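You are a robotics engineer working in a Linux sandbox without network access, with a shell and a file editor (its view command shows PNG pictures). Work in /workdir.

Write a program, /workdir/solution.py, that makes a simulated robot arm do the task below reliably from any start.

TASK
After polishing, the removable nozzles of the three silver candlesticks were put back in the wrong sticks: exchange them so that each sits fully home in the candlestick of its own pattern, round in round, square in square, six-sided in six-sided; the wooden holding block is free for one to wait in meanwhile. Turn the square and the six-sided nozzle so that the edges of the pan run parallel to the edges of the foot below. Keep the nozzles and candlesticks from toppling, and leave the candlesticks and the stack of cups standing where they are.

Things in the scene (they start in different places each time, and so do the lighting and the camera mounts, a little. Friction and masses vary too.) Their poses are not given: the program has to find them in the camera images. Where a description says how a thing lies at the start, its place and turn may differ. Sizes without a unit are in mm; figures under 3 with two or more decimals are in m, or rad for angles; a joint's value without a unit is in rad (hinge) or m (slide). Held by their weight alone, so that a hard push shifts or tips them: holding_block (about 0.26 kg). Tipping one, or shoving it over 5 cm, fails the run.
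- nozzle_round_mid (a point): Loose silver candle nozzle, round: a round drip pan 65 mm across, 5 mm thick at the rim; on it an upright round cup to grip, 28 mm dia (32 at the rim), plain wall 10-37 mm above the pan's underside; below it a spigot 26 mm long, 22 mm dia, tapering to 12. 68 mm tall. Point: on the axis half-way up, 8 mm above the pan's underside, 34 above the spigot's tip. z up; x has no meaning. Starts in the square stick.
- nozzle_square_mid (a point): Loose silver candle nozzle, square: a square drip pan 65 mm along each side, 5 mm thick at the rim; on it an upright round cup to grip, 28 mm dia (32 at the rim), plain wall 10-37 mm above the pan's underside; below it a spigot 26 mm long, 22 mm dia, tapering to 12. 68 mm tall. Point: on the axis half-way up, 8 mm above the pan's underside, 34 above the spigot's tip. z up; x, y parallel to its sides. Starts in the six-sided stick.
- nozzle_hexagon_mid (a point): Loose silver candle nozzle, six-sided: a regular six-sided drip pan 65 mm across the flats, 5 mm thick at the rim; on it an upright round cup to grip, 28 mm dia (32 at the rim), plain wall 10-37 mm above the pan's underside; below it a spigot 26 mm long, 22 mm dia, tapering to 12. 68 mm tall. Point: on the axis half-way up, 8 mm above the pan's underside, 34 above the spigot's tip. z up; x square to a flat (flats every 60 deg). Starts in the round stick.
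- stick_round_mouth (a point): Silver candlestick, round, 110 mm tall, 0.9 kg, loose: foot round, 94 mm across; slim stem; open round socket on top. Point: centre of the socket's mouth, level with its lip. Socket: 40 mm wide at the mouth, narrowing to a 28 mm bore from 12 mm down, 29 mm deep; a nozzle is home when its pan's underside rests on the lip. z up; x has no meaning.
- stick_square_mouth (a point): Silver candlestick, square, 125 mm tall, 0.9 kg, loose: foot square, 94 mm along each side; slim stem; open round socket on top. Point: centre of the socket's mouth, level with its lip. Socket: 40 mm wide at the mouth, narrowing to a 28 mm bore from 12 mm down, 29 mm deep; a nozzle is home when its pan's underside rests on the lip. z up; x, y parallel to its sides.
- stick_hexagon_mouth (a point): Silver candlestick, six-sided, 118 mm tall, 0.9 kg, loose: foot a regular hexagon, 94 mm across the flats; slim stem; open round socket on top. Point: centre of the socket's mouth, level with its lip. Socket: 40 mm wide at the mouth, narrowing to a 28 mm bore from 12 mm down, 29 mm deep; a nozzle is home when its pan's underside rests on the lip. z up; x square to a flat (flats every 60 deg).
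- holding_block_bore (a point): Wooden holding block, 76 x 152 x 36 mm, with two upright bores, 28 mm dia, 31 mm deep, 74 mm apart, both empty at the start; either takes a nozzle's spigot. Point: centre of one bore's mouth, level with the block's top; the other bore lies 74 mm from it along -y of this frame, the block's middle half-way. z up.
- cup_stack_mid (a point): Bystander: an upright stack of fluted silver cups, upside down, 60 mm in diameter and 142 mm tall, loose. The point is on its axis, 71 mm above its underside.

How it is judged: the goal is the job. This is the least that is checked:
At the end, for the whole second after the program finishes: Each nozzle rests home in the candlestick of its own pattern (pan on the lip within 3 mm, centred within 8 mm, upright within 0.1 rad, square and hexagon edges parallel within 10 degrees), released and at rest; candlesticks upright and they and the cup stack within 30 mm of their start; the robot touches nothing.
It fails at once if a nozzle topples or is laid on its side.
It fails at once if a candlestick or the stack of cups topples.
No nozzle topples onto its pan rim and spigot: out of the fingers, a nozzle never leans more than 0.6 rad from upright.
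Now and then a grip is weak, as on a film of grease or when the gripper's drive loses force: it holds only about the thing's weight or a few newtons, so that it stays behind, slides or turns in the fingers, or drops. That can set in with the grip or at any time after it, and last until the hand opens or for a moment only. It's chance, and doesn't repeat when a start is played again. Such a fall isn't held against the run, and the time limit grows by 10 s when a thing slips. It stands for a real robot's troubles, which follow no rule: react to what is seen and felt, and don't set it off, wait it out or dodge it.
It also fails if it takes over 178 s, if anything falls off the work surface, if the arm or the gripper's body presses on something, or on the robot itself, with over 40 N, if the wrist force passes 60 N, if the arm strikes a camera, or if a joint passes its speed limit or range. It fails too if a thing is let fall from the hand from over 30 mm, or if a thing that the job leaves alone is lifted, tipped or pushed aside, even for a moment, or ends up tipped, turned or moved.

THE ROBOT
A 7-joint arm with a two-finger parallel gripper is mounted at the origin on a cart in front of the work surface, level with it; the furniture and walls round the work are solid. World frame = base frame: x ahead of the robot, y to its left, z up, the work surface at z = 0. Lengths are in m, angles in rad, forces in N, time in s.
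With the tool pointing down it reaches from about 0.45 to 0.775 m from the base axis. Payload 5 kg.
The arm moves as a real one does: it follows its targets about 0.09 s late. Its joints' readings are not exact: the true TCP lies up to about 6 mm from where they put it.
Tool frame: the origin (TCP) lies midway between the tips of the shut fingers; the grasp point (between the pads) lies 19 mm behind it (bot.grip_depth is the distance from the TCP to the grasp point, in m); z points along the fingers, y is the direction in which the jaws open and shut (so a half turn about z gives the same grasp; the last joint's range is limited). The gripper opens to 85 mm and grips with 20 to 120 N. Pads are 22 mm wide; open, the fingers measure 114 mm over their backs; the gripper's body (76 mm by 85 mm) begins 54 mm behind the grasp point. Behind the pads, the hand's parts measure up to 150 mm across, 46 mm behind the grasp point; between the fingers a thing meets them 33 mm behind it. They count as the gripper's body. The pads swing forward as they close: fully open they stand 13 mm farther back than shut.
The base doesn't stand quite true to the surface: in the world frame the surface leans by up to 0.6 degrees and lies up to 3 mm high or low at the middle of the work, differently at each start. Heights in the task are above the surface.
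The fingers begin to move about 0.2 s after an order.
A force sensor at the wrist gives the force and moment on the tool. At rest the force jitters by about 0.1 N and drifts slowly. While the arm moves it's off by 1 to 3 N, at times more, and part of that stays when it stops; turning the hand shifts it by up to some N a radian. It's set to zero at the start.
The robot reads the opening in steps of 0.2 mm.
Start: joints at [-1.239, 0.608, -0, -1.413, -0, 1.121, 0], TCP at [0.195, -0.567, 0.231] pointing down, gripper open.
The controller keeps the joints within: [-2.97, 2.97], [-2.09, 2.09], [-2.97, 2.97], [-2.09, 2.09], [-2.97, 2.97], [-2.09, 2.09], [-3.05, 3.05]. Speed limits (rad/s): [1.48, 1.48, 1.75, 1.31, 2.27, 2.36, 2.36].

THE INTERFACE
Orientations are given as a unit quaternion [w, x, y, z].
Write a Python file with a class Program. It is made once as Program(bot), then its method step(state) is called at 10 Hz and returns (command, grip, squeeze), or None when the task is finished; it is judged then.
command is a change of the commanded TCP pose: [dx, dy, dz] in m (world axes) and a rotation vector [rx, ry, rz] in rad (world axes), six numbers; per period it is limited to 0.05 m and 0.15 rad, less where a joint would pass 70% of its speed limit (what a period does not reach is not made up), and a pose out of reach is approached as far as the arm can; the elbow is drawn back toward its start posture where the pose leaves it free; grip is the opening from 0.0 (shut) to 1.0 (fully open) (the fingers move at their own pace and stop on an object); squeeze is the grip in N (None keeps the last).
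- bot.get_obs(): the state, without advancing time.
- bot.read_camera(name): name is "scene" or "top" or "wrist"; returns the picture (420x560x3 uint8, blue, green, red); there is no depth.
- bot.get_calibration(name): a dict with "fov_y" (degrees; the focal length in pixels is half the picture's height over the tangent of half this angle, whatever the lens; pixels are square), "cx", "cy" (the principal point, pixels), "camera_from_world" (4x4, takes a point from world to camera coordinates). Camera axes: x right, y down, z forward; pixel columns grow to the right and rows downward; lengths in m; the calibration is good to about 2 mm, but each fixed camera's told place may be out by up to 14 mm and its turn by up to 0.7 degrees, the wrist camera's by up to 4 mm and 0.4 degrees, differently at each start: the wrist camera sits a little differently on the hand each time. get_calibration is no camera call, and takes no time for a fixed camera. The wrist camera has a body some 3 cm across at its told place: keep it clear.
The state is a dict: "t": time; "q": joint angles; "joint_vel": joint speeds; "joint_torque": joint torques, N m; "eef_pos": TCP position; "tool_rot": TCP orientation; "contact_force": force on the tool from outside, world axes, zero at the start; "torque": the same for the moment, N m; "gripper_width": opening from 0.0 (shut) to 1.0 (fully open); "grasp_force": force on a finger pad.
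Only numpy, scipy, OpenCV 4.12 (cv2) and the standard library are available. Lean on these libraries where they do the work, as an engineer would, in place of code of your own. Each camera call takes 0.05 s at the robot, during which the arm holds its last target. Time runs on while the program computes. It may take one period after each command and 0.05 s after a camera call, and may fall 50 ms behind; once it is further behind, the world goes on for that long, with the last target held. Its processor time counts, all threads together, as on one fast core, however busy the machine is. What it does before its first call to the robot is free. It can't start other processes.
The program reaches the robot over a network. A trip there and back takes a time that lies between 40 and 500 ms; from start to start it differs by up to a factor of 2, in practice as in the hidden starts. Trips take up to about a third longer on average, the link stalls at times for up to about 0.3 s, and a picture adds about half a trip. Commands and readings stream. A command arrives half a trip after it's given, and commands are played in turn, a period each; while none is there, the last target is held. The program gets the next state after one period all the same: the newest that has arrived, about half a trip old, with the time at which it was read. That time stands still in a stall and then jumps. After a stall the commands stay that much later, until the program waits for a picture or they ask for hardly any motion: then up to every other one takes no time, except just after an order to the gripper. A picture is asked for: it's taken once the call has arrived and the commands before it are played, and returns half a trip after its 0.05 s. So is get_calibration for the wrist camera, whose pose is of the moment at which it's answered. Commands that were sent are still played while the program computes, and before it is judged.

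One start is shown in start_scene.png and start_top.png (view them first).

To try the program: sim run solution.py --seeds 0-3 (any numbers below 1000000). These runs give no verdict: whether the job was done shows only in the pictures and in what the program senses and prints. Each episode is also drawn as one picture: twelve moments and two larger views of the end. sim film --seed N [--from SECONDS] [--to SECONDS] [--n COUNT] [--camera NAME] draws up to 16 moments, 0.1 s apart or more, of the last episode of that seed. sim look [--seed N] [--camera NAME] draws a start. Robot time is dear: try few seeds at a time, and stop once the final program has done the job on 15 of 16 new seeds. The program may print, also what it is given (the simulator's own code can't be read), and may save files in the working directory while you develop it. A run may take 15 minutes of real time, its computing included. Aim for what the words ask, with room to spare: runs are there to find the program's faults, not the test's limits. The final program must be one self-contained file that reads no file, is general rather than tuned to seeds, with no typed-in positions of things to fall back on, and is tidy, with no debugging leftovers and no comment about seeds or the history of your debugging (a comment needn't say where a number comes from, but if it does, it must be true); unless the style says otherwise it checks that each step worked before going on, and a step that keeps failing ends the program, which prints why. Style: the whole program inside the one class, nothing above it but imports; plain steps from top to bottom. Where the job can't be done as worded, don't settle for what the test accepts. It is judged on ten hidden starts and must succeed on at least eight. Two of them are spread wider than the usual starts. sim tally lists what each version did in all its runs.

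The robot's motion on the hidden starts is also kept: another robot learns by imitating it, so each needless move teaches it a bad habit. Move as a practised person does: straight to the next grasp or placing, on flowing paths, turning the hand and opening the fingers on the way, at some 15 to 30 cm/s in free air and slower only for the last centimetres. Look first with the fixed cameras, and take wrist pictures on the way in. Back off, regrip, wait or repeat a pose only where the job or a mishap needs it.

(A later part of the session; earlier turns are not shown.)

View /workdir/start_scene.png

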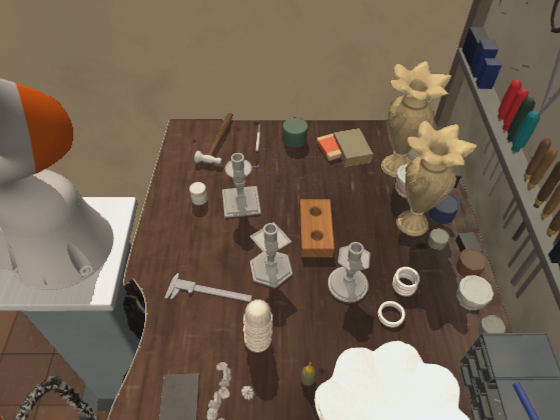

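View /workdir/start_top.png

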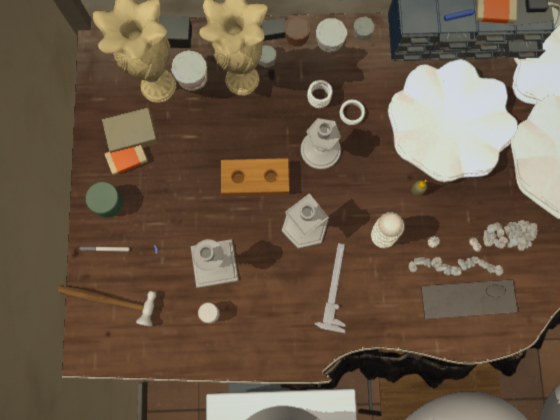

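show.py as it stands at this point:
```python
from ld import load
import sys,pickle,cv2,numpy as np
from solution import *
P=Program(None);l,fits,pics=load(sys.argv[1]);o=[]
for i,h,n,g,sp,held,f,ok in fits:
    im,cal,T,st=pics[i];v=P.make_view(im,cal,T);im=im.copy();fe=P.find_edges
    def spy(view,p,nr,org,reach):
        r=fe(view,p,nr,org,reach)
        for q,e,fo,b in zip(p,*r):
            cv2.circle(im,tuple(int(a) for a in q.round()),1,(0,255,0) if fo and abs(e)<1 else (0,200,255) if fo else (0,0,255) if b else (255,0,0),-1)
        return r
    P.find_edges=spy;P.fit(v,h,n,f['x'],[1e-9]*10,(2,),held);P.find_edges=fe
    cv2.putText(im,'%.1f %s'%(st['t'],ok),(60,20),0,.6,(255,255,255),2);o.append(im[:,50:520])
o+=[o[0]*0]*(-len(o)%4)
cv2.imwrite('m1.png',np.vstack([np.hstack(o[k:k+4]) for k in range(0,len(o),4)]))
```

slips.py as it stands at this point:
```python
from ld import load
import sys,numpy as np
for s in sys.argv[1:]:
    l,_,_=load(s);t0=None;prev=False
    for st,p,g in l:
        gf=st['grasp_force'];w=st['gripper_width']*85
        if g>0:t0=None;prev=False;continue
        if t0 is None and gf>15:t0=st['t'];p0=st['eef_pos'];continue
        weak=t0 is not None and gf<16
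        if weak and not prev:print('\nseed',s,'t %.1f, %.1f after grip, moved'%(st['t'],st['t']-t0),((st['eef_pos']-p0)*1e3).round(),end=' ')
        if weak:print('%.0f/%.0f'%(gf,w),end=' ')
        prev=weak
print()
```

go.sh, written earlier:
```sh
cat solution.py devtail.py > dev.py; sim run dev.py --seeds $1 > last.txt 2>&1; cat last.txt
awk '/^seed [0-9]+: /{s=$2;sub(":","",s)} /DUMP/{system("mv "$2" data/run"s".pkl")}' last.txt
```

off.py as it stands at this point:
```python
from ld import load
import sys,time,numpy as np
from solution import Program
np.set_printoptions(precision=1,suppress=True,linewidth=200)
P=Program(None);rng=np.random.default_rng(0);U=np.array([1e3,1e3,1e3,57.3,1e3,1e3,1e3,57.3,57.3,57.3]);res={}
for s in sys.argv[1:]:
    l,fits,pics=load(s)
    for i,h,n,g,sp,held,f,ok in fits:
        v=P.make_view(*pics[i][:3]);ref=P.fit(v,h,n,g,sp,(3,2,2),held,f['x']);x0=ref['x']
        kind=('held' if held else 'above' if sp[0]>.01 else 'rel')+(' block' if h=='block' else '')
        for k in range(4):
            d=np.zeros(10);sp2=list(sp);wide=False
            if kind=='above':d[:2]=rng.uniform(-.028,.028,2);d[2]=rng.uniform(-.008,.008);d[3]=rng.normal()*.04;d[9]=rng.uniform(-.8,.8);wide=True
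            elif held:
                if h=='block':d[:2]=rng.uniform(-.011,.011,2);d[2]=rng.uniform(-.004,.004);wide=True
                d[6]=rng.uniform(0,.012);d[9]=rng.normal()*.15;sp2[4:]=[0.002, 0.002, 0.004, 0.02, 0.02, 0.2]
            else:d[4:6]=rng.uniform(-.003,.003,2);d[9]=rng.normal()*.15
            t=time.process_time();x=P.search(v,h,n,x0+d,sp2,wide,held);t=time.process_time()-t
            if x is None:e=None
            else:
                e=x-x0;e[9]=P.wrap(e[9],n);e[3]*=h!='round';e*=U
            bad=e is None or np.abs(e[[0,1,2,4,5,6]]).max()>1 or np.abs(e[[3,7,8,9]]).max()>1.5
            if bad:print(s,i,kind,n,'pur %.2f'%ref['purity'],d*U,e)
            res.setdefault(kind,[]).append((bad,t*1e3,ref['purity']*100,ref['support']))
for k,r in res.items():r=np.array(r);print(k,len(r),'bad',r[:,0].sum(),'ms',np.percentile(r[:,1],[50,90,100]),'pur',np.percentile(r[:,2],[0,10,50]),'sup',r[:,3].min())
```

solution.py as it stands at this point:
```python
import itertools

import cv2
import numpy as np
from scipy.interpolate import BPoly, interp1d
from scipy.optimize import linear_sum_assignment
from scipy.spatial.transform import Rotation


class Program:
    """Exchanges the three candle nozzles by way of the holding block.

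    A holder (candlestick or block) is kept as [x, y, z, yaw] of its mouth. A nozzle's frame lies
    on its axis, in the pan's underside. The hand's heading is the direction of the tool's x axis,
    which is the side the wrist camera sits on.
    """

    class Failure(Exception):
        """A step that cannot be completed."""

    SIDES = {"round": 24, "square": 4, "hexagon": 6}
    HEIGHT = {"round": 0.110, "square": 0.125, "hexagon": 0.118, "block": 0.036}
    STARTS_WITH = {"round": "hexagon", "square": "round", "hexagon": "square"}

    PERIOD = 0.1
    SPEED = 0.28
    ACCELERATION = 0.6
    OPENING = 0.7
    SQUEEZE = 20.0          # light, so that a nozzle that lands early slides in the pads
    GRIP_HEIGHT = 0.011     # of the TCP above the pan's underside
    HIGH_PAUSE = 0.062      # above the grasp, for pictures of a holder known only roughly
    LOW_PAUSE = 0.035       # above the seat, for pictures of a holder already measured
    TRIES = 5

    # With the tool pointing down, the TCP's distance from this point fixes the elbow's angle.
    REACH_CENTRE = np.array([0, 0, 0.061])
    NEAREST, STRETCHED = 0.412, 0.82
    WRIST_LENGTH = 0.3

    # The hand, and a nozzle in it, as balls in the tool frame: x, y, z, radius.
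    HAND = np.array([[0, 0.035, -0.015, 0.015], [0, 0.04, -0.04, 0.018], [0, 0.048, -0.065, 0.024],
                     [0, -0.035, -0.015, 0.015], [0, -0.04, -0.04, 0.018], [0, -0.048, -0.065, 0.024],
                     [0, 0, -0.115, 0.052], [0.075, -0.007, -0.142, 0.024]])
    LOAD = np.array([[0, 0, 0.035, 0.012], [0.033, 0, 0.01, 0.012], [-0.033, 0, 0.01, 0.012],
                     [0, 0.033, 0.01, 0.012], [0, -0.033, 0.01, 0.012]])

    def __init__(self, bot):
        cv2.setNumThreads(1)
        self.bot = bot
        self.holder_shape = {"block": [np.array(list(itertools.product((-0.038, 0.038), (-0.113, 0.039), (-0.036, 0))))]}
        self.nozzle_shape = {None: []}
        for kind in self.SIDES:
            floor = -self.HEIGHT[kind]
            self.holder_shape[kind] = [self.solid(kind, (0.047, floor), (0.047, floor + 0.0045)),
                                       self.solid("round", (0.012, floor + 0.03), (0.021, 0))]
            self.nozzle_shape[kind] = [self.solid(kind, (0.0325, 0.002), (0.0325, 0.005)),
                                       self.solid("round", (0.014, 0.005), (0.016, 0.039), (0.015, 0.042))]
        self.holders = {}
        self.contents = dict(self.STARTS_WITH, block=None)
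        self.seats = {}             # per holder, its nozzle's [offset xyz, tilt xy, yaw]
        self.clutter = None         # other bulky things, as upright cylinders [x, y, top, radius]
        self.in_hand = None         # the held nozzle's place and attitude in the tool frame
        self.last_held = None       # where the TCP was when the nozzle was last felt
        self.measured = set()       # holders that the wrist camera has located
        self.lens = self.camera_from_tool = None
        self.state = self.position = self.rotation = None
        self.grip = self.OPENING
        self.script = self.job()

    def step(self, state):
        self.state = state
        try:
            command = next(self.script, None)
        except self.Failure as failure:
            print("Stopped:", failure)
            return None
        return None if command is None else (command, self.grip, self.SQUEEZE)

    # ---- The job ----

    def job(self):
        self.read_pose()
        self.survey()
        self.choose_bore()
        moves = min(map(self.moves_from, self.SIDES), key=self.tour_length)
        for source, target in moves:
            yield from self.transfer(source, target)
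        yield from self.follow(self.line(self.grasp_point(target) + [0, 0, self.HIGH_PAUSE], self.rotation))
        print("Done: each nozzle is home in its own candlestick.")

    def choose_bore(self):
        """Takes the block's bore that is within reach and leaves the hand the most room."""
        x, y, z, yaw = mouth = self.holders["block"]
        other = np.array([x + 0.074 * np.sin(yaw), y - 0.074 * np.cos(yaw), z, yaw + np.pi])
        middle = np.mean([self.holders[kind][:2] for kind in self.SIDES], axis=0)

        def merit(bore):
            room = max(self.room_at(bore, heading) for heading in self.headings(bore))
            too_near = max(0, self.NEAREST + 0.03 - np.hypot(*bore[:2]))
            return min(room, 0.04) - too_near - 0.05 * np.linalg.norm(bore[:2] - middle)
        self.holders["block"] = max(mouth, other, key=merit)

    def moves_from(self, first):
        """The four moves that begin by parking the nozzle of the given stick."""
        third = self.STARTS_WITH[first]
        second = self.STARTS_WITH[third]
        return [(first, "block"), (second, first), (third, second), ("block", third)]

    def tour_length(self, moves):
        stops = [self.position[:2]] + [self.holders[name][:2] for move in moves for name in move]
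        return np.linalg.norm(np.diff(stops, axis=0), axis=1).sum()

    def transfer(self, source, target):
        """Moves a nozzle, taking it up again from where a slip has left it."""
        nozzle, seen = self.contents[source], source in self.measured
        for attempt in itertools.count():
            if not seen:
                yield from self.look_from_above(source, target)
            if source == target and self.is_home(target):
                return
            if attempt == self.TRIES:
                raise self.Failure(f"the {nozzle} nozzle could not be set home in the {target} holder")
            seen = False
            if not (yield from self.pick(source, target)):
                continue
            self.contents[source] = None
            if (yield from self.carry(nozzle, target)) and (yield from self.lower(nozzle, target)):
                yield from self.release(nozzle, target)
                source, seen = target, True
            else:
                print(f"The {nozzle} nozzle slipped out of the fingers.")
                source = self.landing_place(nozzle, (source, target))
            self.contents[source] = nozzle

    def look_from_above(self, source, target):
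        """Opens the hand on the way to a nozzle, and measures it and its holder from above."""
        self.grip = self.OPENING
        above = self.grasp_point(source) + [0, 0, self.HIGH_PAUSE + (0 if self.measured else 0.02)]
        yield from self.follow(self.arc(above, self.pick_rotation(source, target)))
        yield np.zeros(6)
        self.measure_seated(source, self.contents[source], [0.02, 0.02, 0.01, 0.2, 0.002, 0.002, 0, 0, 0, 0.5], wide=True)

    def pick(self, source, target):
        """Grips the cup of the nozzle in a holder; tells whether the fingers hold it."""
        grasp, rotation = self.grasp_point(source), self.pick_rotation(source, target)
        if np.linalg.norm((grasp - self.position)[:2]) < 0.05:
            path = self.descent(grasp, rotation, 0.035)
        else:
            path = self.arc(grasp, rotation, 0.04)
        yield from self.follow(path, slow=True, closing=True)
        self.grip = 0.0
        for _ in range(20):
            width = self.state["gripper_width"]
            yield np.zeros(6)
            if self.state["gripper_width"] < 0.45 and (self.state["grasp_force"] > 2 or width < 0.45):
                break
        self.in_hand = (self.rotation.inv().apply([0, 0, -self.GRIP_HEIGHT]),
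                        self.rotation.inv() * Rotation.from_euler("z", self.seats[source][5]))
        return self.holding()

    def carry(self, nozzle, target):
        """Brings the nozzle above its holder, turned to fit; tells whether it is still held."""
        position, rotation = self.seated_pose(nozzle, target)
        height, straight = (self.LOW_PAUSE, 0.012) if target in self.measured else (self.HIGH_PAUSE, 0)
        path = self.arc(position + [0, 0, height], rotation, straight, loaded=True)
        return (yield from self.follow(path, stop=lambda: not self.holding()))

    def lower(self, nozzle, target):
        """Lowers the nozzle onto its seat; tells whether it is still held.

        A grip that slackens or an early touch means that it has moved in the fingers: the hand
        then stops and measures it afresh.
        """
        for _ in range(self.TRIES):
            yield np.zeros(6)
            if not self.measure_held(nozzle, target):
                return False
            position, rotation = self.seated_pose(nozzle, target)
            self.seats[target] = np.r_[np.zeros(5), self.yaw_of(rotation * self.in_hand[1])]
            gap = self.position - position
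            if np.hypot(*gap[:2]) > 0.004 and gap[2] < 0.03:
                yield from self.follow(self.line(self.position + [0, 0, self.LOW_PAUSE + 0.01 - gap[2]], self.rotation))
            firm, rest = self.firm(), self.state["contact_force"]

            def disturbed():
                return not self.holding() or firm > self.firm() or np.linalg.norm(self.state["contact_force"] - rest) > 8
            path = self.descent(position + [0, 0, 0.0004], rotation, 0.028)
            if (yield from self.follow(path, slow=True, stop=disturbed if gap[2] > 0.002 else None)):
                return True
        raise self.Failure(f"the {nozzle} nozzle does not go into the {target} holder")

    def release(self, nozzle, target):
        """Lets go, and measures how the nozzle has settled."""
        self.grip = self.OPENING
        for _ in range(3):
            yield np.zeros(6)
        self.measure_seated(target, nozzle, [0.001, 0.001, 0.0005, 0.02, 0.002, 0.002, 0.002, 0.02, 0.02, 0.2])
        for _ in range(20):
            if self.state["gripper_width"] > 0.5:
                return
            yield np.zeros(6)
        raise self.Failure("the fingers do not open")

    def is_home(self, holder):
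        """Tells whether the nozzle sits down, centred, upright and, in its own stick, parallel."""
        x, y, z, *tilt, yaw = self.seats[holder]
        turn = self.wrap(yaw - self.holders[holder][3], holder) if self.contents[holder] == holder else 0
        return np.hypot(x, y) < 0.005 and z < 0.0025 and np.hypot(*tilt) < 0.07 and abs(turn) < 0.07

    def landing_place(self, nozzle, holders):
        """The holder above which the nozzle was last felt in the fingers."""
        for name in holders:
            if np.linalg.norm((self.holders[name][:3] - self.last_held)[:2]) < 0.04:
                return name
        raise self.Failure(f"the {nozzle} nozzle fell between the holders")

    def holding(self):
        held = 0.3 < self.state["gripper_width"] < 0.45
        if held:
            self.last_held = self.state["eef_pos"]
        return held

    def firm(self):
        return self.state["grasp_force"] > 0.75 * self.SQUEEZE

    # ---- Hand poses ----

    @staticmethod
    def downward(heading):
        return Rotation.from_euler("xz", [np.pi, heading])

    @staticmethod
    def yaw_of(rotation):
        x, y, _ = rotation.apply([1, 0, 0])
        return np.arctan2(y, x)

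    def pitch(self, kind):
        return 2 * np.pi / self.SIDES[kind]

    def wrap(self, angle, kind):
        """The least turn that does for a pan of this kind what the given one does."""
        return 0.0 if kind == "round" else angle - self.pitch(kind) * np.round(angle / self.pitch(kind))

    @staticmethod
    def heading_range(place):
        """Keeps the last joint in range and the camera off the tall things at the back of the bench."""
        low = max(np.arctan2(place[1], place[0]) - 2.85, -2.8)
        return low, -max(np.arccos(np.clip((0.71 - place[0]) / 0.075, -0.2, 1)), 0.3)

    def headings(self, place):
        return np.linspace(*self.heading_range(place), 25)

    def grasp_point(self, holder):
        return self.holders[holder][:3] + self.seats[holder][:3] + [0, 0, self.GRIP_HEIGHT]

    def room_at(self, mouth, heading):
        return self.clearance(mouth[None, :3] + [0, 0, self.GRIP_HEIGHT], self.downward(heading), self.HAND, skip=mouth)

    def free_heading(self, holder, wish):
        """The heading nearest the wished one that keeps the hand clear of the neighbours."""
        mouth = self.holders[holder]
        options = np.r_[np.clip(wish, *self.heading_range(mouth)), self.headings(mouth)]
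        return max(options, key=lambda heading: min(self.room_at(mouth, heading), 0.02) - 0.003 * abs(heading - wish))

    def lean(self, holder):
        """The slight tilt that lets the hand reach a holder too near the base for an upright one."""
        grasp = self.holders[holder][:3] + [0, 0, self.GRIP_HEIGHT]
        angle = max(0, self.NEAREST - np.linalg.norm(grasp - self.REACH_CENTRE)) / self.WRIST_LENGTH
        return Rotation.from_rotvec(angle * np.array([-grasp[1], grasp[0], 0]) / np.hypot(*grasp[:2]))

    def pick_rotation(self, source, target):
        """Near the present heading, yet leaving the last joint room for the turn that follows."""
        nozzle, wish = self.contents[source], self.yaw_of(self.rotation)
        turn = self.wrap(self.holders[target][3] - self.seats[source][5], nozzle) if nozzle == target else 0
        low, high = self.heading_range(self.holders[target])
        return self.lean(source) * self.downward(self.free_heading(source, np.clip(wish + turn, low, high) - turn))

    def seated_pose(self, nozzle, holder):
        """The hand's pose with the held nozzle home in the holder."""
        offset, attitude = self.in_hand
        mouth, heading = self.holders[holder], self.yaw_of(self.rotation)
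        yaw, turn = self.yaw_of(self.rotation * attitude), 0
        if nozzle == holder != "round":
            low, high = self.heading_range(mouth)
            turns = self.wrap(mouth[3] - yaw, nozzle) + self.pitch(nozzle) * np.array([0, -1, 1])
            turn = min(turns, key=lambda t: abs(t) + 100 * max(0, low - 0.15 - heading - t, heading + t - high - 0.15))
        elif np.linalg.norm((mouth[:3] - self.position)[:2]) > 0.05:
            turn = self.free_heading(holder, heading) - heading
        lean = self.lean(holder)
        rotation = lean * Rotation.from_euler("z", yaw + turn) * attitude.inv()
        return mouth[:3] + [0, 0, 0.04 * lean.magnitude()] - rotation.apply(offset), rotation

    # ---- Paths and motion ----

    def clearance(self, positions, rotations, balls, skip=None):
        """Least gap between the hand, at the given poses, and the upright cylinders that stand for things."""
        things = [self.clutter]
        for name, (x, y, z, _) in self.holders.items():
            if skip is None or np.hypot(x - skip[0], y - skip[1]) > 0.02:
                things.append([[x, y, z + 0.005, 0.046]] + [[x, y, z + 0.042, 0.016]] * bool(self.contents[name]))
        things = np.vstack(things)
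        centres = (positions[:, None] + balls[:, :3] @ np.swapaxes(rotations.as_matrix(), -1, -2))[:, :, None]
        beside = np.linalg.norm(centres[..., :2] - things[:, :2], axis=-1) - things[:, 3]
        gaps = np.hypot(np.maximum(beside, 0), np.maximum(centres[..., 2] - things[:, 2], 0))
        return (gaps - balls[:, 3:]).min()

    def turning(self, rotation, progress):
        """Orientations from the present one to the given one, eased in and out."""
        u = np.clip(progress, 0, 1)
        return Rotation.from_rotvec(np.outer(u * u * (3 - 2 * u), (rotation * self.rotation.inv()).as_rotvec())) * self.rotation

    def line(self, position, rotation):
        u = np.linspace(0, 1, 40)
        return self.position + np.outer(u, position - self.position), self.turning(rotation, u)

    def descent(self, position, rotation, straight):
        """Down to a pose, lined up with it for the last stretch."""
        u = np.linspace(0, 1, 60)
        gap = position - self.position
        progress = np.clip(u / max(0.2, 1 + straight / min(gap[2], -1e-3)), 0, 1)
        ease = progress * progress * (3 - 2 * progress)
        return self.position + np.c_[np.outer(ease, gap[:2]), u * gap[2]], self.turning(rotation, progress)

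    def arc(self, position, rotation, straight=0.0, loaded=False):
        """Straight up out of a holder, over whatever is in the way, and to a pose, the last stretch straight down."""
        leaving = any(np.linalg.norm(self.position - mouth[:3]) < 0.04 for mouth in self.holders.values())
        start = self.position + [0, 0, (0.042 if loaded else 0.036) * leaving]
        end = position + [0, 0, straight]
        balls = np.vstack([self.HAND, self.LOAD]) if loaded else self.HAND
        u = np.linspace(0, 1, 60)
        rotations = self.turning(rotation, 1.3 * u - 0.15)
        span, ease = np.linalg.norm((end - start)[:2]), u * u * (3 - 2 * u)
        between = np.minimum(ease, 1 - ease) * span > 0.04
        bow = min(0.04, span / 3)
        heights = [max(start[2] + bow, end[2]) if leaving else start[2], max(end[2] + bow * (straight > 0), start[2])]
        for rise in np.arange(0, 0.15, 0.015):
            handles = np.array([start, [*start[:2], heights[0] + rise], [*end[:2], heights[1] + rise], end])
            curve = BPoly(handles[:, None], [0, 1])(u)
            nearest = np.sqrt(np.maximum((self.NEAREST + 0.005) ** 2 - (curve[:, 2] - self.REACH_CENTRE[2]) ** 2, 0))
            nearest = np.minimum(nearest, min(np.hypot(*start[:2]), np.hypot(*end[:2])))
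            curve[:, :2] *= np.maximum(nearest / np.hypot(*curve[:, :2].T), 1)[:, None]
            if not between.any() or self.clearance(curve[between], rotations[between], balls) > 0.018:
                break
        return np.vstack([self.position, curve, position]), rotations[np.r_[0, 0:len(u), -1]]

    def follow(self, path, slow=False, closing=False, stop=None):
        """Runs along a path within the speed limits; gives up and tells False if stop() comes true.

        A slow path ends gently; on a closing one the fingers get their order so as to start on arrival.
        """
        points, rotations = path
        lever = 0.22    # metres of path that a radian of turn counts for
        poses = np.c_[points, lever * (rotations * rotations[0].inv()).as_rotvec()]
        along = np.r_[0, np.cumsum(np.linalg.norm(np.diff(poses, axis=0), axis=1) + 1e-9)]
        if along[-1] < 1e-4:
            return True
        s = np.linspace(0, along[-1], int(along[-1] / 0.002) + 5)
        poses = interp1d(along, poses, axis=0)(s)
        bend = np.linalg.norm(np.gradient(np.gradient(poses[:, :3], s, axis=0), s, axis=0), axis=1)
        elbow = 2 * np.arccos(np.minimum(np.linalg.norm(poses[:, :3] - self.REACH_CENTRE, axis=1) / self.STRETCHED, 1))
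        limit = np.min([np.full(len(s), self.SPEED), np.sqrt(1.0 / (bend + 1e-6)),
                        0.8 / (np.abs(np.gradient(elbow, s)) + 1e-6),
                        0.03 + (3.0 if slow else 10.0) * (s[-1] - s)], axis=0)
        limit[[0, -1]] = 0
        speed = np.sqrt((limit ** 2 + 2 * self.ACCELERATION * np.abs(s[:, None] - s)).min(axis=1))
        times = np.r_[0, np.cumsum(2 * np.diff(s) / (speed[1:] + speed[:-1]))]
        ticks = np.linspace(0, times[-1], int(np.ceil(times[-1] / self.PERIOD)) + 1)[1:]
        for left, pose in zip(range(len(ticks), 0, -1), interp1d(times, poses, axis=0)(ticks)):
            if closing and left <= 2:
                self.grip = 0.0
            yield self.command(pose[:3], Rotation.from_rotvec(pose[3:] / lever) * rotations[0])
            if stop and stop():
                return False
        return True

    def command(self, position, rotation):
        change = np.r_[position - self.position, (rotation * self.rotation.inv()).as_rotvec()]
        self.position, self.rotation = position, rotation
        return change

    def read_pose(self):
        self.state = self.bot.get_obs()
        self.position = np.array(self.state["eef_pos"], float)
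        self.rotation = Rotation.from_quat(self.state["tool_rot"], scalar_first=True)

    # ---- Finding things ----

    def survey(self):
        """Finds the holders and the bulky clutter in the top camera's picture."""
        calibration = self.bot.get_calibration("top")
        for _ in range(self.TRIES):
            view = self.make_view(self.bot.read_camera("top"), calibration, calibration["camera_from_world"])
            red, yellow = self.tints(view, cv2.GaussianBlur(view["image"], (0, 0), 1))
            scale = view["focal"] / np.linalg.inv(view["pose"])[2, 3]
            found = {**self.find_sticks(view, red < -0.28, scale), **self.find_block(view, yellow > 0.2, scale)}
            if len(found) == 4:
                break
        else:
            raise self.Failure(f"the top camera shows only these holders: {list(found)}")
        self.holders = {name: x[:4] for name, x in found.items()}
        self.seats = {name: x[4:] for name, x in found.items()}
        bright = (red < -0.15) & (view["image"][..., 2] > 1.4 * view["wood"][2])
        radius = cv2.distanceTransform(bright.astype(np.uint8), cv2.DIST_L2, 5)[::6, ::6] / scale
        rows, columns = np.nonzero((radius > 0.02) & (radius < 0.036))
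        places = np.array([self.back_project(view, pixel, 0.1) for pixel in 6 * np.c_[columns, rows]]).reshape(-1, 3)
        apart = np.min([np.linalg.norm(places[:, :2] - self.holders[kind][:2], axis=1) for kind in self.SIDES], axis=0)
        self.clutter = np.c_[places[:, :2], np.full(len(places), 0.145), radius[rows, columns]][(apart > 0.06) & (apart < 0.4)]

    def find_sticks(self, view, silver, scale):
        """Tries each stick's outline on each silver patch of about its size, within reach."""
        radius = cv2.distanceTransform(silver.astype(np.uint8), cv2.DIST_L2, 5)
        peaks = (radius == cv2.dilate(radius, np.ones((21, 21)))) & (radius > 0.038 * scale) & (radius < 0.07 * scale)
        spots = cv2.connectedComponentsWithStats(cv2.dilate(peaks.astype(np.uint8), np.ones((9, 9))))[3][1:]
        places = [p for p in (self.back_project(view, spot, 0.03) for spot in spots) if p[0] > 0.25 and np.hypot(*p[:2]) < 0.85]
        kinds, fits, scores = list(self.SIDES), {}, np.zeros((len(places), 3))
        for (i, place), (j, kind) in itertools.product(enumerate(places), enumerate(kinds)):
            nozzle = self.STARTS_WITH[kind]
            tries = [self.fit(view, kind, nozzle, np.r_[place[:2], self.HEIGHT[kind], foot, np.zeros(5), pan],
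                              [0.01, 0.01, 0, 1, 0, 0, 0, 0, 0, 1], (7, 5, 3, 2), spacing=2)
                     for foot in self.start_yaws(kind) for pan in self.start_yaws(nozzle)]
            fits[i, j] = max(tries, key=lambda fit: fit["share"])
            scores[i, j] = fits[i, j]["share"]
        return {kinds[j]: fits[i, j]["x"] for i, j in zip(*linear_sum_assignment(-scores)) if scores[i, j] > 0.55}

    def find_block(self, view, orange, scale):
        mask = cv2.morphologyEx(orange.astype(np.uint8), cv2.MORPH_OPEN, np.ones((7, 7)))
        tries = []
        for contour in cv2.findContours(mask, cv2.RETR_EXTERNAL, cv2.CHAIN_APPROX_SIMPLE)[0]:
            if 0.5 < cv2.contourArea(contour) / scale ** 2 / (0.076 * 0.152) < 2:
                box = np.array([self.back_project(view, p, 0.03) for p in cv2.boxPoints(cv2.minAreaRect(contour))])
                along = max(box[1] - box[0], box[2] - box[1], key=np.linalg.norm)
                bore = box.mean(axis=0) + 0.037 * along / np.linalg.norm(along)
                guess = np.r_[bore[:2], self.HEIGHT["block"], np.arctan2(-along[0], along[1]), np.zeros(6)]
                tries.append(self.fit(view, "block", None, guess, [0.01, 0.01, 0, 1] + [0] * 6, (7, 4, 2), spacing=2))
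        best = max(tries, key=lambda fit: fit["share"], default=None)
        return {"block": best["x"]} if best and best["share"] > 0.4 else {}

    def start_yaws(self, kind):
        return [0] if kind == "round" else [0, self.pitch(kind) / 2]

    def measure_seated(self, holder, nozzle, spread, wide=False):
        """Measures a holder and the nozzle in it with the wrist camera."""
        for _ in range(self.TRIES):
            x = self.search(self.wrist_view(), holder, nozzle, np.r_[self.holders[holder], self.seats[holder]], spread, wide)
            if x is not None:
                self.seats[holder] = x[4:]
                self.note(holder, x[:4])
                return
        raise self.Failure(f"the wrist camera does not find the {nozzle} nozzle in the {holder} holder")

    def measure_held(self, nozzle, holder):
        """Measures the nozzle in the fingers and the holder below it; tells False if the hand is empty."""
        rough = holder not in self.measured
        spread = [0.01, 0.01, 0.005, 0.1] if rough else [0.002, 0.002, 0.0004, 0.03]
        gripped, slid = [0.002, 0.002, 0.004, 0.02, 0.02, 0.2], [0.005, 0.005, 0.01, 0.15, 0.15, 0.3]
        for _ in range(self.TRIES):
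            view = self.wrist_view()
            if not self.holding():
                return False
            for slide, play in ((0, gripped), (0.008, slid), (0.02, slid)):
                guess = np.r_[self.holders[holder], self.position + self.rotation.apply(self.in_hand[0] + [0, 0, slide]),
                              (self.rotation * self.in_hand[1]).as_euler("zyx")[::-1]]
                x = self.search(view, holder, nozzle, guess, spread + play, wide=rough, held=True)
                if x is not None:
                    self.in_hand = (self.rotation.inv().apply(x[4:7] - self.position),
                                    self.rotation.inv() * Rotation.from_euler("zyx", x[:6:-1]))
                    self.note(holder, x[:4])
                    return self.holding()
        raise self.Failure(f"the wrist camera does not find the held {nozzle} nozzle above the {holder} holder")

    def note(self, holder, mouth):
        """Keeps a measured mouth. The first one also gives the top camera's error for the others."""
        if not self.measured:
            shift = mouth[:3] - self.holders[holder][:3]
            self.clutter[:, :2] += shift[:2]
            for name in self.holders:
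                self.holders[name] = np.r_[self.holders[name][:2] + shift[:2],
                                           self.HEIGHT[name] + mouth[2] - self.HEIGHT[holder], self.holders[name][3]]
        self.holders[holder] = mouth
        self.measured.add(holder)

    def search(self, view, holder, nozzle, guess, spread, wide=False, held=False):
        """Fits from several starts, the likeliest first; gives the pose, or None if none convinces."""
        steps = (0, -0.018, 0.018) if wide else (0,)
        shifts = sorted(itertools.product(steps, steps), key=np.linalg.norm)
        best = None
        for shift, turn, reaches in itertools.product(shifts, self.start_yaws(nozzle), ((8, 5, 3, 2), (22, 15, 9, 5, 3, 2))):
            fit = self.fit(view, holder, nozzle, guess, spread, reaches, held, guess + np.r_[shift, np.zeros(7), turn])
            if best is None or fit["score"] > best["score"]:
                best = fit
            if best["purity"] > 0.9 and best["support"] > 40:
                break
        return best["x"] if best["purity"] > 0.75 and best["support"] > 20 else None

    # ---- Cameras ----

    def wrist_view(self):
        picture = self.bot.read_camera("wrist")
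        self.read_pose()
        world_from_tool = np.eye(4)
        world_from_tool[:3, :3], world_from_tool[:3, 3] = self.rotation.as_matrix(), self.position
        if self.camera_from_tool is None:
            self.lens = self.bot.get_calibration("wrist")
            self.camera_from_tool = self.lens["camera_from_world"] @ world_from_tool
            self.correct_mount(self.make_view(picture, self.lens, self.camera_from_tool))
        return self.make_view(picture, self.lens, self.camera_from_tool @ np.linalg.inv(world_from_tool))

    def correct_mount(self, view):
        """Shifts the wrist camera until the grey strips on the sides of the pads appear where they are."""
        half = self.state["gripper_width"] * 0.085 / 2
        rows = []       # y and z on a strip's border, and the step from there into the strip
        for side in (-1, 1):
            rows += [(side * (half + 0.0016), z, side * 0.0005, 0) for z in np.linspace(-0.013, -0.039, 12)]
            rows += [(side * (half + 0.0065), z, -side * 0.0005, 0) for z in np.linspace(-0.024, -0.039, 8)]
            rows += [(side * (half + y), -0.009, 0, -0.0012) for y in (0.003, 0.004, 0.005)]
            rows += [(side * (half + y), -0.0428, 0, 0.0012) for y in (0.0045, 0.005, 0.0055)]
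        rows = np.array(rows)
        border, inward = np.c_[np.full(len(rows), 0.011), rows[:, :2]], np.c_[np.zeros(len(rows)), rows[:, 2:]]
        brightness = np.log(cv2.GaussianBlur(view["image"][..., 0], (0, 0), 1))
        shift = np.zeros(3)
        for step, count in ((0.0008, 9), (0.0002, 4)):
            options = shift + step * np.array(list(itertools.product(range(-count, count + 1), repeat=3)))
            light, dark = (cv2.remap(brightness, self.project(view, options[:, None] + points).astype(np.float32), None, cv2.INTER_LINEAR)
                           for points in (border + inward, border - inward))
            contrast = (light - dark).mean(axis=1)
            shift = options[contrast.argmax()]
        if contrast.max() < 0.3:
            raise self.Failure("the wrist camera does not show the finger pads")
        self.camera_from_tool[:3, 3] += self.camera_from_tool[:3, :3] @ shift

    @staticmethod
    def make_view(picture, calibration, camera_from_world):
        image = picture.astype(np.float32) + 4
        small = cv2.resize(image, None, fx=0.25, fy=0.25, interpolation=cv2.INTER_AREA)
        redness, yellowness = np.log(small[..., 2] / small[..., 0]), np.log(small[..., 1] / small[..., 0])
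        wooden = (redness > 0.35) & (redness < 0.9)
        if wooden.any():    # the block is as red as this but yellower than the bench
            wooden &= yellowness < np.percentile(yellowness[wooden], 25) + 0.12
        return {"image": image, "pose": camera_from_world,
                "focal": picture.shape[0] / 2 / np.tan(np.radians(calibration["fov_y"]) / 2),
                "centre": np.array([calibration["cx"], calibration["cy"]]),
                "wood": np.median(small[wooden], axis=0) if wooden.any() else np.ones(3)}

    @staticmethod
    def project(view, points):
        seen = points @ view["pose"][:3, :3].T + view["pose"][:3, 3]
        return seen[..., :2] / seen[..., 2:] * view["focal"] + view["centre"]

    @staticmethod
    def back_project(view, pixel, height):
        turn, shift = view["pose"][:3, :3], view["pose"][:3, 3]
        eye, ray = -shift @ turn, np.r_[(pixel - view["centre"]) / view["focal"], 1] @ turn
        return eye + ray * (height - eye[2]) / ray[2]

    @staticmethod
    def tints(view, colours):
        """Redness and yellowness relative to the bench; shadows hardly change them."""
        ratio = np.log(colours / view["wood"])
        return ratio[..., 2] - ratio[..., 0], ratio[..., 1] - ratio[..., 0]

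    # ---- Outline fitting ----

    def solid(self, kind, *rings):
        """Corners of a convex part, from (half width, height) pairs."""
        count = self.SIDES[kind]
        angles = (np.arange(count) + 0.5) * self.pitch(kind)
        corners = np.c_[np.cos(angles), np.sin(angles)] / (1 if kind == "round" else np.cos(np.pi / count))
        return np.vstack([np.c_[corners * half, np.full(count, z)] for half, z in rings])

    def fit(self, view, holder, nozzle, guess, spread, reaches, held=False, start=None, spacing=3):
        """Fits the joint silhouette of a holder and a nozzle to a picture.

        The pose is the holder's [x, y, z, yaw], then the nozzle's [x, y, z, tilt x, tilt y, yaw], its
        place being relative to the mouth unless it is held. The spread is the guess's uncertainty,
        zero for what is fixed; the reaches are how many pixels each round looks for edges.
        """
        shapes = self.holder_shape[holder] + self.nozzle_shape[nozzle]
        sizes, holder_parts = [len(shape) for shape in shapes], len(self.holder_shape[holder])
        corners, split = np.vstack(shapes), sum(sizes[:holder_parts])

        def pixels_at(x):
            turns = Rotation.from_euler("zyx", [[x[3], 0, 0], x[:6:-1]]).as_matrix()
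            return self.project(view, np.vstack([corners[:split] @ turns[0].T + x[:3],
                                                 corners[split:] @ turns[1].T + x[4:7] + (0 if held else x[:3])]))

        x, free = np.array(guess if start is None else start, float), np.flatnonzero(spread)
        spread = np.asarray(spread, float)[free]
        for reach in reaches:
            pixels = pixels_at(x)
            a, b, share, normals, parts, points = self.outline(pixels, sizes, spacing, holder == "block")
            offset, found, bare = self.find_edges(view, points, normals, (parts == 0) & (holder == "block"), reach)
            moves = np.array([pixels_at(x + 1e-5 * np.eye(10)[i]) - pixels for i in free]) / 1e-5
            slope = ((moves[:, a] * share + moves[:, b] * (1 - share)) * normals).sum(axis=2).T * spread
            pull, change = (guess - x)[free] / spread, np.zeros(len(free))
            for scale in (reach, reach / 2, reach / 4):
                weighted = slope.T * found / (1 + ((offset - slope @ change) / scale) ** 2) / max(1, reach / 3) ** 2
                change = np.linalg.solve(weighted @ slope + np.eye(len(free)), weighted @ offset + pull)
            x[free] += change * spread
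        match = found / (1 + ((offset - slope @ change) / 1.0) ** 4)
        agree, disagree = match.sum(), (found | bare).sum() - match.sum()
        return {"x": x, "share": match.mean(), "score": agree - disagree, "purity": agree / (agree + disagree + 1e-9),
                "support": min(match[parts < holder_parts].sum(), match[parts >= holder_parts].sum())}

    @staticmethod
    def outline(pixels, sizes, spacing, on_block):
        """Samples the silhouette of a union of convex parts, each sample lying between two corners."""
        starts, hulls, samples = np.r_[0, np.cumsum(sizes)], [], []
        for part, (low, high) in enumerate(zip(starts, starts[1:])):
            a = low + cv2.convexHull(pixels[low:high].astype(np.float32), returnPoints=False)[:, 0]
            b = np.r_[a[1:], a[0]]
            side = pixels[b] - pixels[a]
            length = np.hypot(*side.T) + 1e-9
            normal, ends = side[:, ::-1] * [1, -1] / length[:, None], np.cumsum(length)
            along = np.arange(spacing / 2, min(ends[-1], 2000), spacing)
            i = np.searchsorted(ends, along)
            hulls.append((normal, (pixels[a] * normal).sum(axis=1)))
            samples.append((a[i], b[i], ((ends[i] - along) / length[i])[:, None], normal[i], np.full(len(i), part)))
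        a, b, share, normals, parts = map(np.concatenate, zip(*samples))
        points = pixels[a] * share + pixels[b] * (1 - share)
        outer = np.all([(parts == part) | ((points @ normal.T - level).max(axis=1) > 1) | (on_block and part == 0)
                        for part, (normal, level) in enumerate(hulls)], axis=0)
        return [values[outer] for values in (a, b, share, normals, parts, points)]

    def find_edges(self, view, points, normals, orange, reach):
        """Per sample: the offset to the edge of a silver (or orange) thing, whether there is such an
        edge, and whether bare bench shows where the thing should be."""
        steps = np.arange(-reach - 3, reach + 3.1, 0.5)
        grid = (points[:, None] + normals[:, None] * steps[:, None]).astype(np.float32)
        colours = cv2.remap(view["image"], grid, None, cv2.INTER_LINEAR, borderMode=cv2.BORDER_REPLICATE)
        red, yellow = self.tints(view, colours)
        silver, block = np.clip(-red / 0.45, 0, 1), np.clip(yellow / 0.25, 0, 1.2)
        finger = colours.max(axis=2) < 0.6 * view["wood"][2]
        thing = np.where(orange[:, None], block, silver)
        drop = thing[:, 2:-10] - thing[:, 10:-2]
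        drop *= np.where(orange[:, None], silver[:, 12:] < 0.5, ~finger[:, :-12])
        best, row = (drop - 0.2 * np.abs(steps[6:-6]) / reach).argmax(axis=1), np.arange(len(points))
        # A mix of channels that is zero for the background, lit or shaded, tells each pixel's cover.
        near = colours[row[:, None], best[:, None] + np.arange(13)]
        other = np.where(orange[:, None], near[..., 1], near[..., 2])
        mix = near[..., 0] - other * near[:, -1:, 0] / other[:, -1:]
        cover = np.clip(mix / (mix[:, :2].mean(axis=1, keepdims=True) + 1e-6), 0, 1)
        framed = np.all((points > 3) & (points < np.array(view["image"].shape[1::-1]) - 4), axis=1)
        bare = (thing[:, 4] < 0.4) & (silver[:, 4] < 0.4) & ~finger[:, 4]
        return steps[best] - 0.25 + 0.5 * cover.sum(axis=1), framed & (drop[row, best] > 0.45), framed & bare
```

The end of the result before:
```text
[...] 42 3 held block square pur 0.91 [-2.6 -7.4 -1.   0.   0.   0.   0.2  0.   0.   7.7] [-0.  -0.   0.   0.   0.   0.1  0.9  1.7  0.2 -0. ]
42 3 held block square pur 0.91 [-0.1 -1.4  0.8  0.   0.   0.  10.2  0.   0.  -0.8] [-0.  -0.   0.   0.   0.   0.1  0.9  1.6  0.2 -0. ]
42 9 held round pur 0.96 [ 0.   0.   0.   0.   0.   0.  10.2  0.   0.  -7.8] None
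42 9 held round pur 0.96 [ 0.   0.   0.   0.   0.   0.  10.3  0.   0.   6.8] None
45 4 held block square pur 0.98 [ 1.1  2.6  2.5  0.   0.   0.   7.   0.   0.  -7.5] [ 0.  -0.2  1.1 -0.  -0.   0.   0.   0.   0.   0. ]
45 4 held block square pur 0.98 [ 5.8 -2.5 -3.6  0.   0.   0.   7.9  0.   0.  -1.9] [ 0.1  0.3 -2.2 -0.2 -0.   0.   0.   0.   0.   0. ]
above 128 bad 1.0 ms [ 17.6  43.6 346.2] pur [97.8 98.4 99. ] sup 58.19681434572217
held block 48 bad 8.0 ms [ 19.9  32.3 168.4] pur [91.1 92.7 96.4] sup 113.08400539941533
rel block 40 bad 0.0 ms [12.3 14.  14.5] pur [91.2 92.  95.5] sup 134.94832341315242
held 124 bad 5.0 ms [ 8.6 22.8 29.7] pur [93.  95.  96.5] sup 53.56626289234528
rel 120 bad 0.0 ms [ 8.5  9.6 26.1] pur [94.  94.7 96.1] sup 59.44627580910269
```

```bash
cd /workdir; python3 - <<'E'
s=open('solution.py').read()
def rep(a,b):
    global s
    assert s.count(a)>=1,a
    s=s.replace(a,b)
a=s.index("        best = None\n        for shift, turn, reaches");b=s.index('        return best["x"] if best["purity"]')
s=s[:a]+'''        narrow, broad = (8, 5, 3, 2), (22, 15, 9, 5, 3, 2, 2)
        fits = []
        for shift, turn in itertools.product(shifts, self.start_yaws(nozzle)):
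            for slide, reaches in [(0, narrow), (0, broad)] + [(0.012, broad)] * held:
                start = guess + np.r_[shift, 0, 0, 0, 0, -slide, 0, 0, turn]
                fits.append(self.fit(view, holder, nozzle, guess, spread, reaches, held, start))
            best = max(fits, key=lambda fit: fit["score"])
            if best["purity"] > 0.87 and best["support"] > 40:
                break
'''+s[b:]
rep("[0.002, 0.002, 0.004, 0.02, 0.02, 0.2]","[0.002, 0.002, 0.008, 0.02, 0.02, 0.2]")
rep("((0, gripped), (0.008, slid), (0.02, slid))","((0, gripped), (0.012, slid))")
rep('''        bare = (thing[:, 4] < 0.4) & (silver[:, 4] < 0.4) & ~finger[:, 4]
''','''        bare = (thing[:, 4] < 0.4) & (silver[:, 4] < 0.4) & ~finger[:, 4]
        wrong = bare | orange & (block[:, -5] > 0.6)
''')
rep("framed & bare","framed & wrong");rep("offset, found, bare =","offset, found, wrong =");rep("(found | bare)","(found | wrong)")
rep("edge, and whether bare bench shows where the thing should be.","edge, and whether the colours on either side contradict the outline.")
open('solution.py','w').write(s)
E
sed -i 's/0.002, 0.002, 0.004, 0.02/0.002, 0.002, 0.008, 0.02/; s/rng.uniform(0,.012)/rng.uniform(0,.02)/' off.py; OMP_NUM_THREADS=1 python3 off.py 7 $(seq 36 45); python3 show.py 42
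```

View /workdir/m1.png

```text
42 3 held block square pur 0.91 [ -9.4   4.    2.4   0.    0.    0.   12.8   0.    0.  -10. ] [-0.  -0.   0.  -0.  -0.   0.1  0.8  1.6  0.2 -0.1]
42 3 held block square pur 0.91 [  1.3 -10.5   0.5   0.    0.    0.   17.1   0.    0.   -6.6] [-0.  -0.   0.   0.   0.   0.1  0.9  1.6  0.2 -0.1]
42 3 held block square pur 0.91 [-2.6 -7.4 -1.   0.   0.   0.   0.3  0.   0.   7.7] [-0.  -0.   0.   0.  -0.   0.1  0.8  1.5  0.2 -0. ]
42 3 held block square pur 0.91 [-0.1 -1.4  0.8  0.   0.   0.  17.   0.   0.  -0.8] [-0.  -0.   0.   0.   0.   0.1  0.9  1.6  0.2 -0.1]
42 9 held round pur 0.96 [ 0.   0.   0.   0.   0.   0.  17.   0.   0.  -7.8] None
42 9 held round pur 0.96 [ 0.   0.   0.   0.   0.   0.  17.2  0.   0.   6.8] None
45 4 held block square pur 0.98 [ 1.1  2.6  2.5  0.   0.   0.  11.6  0.   0.  -7.5] [ 0.1 -0.2  1.1 -0.1 -0.   0.  -0.   0.   0.   0. ]
45 4 held block square pur 0.98 [ 5.8 -2.5 -3.6  0.   0.   0.  13.1  0.   0.  -1.9] [-0.   0.3 -2.2 -0.  -0.   0.   0.   0.   0.   0. ]
above 128 bad 0.0 ms [ 19.7  39.7 237.1] pur [97.8 98.4 99. ] sup 58.19681434572217
held block 48 bad 6.0 ms [ 54.7  60.2 297.4] pur [91.1 92.7 96.4] sup 113.08400539941533
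rel block 40 bad 0.0 ms [38.9 42.2 44.7] pur [91.2 92.  95.5] sup 134.94832341315242
held 124 bad 2.0 ms [42.8 47.  50.2] pur [93.  95.  96.5] sup 53.56626289234528
rel 120 bad 0.0 ms [25.6 27.6 29.9] pur [94.  94.7 96.1] sup 59.44627580910269
```

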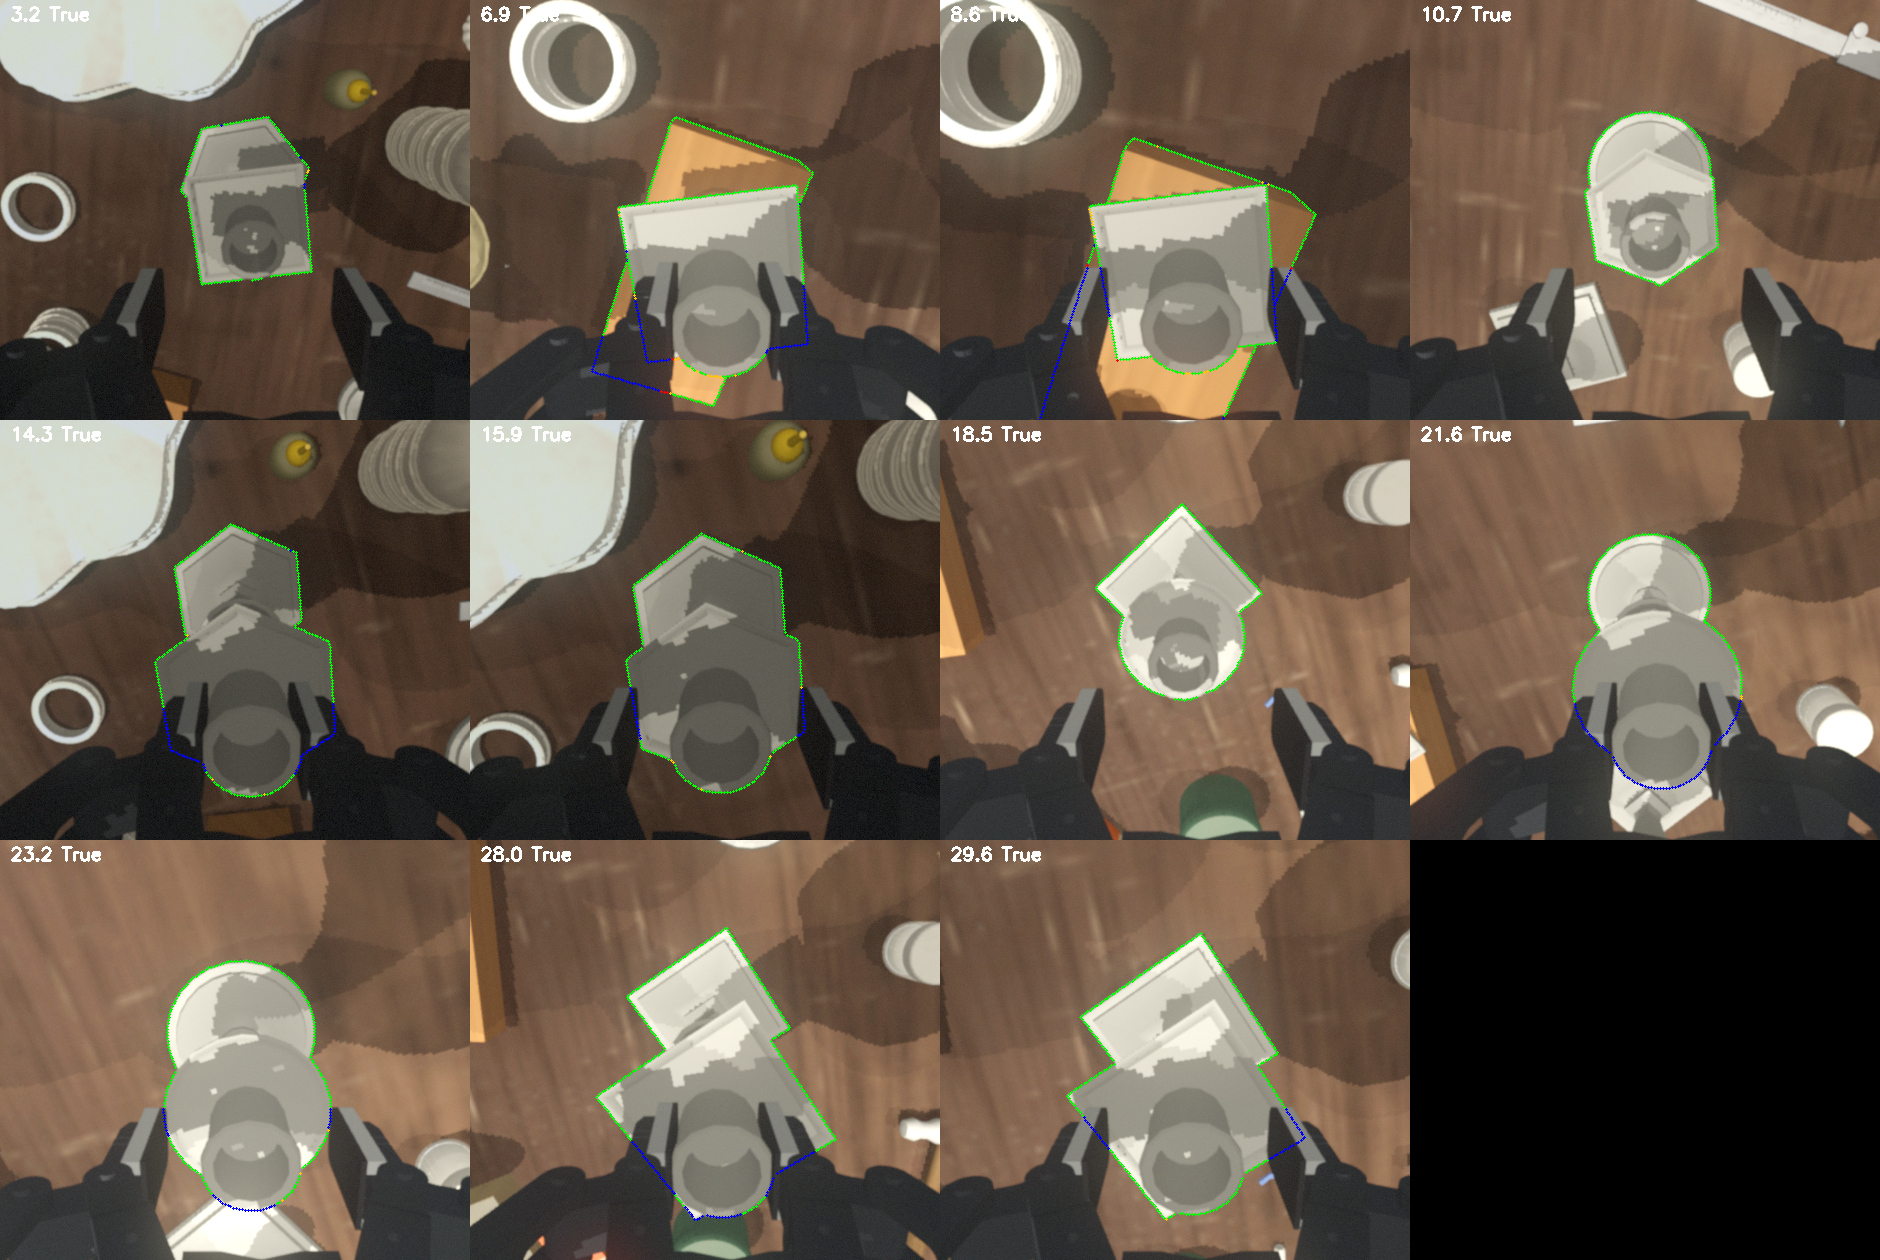

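```bash
cd /workdir; sed -i 's/< 0.6 \* view\["wood"\]\[2\]/< 0.5 * view["wood"][2]/' solution.py; cat > sum.sh <<'E'
grep -v "^ *[0-9.]* [a-z]* .*pur\|DUMP\|drawn\|printed\|mount" last.txt | sed 's/(forces.*limit)//' | cut -c1-200; python3 slips.py $(awk '/^seed [0-9]+: /{s=$2;sub(":","",s);print s}' last.txt); grep "pur 0.[0-8]\| n[4-9]\| n[0-9][0-9]" last.txt; grep -o "turn [-0-9.]*" last.txt | awk '{a=$2<0?-$2:$2; if(a>m)m=a} END{print "max turn",m}'
E
bash go.sh 39,2,77,92,100,101 >/dev/null; bash sum.sh; grep -A16 "^seed 39:" last.txt | cut -c1-200
```

```text
seed 39: ran (32.41 s, 0.21 s of it while the program computed)
  peaks : {'wrist_N': 24.42, 'joint_speed': 0.59}
    {'square': [581.0, 170.0, 125.0, 54.0], 'hexagon': [566.0, -301.0, 118.0, 43.0], 'round': [528.0, -56.0, 110.0, -1.0], 'block': [378.0, 108.0, 36.0, 171.0]} 127
    Done: each nozzle is home in its own candlestick.
seed 2: ran (31.25 s, 0.14 s of it while the program computed)
  peaks : {'wrist_N': 5.2, 'joint_speed': 0.61}
    {'square': [701.0, 30.0, 125.0, 5.0], 'hexagon': [568.0, -178.0, 118.0, -15.0], 'round': [512.0, -62.0, 110.0, 4.0], 'block': [477.0, 64.0, 36.0, 162.0]} 119
    Done: each nozzle is home in its own candlestick.
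seed 77: ran (36.38 s, 0.2 s of it while the program computed)
  peaks : {'wrist_N': 4.2, 'joint_speed': 0.59}
    {'round': [728.0, 57.0, 110.0, 0.0], 'hexagon': [582.0, -115.0, 118.0, 20.0], 'square': [457.0, 209.0, 125.0, 64.0], 'block': [730.0, -184.0, 36.0, -161.0]} 107
    The round nozzle slipped out of the fingers.
    Done: each nozzle is home in its own candlestick.
seed 92: ran (32.73 s, 0.21 s of it while the program computed)
  peaks : {'wrist_N': 4.66, 'joint_speed': 0.62}
    {'hexagon': [703.0, 67.0, 118.0, 30.0], 'square': [573.0, -192.0, 125.0, 76.0], 'round': [430.0, 218.0, 110.0, 1.0], 'block': [479.0, -30.0, 36.0, -169.0]} 143
    Done: each nozzle is home in its own candlestick.
seed 100: ran (34.31 s, 0.14 s of it while the program computed)
  peaks : {'wrist_N': 4.82, 'joint_speed': 0.61}
    {'round': [665.0, -197.0, 110.0, 2.0], 'square': [598.0, -89.0, 125.0, 28.0], 'hexagon': [407.0, 111.0, 118.0, 5.0], 'block': [574.0, 96.0, 36.0, -161.0]} 137
    Done: each nozzle is home in its own candlestick.
seed 101: ran (32.65 s, 0.2 s of it while the program computed)
  peaks : {'wrist_N': 8.77, 'joint_speed': 0.59}
    {'square': [667.0, 48.0, 125.0, 52.0], 'round': [614.0, -84.0, 110.0, -0.0], 'hexagon': [447.0, -53.0, 118.0, 29.0], 'block': [487.0, 115.0, 36.0, 158.0]} 84
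    Done: each nozzle is home in its own candlestick.
6 run

seed 77 t 20.6, 0.3 after grip, moved [-0. -0.  0.] 9/30 8/30 8/30 7/30 
seed 92 t 13.5, 1.2 after grip, moved [-43. -86.  73.] 7/30 
max turn 1.0
seed 39: ran (32.41 s, 0.21 s of it while the program computed)
  peaks (forces smoothed over 0.04 s; joint_speed as a share of its limit): {'wrist_N': 24.42, 'joint_speed': 0.59}
  printed:
    DUMP data/r1799226358357687.pkl
    {'square': [581.0, 170.0, 125.0, 54.0], 'hexagon': [566.0, -301.0, 118.0, 43.0], 'round': [528.0, -56.0, 110.0, -1.0], 'block': [378.0, 108.0, 36.0, 171.0]} 127
    mount [ 3.4  2.2 -1. ]
      2.9 hexagon square  seat n2  20ms pur 0.99 sup  63 h  -59 d [-7.5  5.7  2.8  0.2 -0.4 -1.5  0.   0.   0.   1.8] seat [-0.4 -1.5  0.   0.   0. ] turn 0.0
      7.8 block   square  held n3  55ms pur 0.94 sup 132 h  -59 d [ 2.8 -3.1 -0.4 -0.3  0.1  0.8 -0.6  1.1  0.8  0.1] 
      9.3 block   square  seat n2  44ms pur 0.93 sup 142 h  -59 d [ 0.4  0.2  0.6  0.  -1.1  0.4 -0.3  0.5 -0.2 -0. ] seat [-1.1  0.4 -0.3  0.5 -0.2] turn 0.0
     11.6 round   hexagon seat n2  20ms pur 0.99 sup  70 h  -59 d [ 1.6 -1.7  1.1 -0.6 -0.3 -1.5  0.   0.   0.   0.2] seat [-0.3 -1.5  0.   0.   0. ] turn 0.0
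     15.1 hexagon hexagon held n3  44ms pur 0.98 sup  95 h  -64 d [ 0.3  0.1 -0.4 -0.1 -0.   0.8 -0.7  1.8  0.6 -0.2] 
     16.4 hexagon hexagon seat n2  28ms pur 0.97 sup  86 h  -64 d [-0.1 -0.1 -0.5  0.   0.   0.1  0.1  0.4 -0.3  0.7] seat [ 0.   0.1  0.1  0.4 -0.3] turn 0.7
     19.3 square  round   seat n2  23ms pur 0.99 sup  65 h  -64 d [ 2.4 -3.   3.  -0.7 -0.9 -1.2  0.   0.   0.  -0.5] seat [-0.9 -1.2  0.   0.   0. ] turn 0.0
     22.8 round   round   held n3  49ms pur 0.96 sup  86 h  -64 d [ 0.3  0.3 -0.3  0.2  0.5 -0.1 -0.1  1.4  0.2 -5.7] 
     24.1 round   round   seat n2  28ms pur 0.95 sup  78 h  -64 d [-0.  -0.1 -0.3  0.   0.1  0.  -0.2  0.7 -0.3 -1.8] seat [ 0.1  0.  -0.2  0.7 -0.3] turn 0.0
     28.9 square  square  held n3  44ms pur 0.95 sup  94 h  -49 d [ 0.1 -0.1 -0.2  0.1  0.3  0.1  0.8  1.3  0.7  0.2] 
     30.2 square  square  seat n2  31ms pur 0.94 sup  94 h  -49 d [ 0.  -0.1 -0.3 -0.  -0.1  0.4  0.4  0.4 -0.1  0.1] seat [-0.1  0.4  0.4  0.4 -0.1] turn 0.1
```

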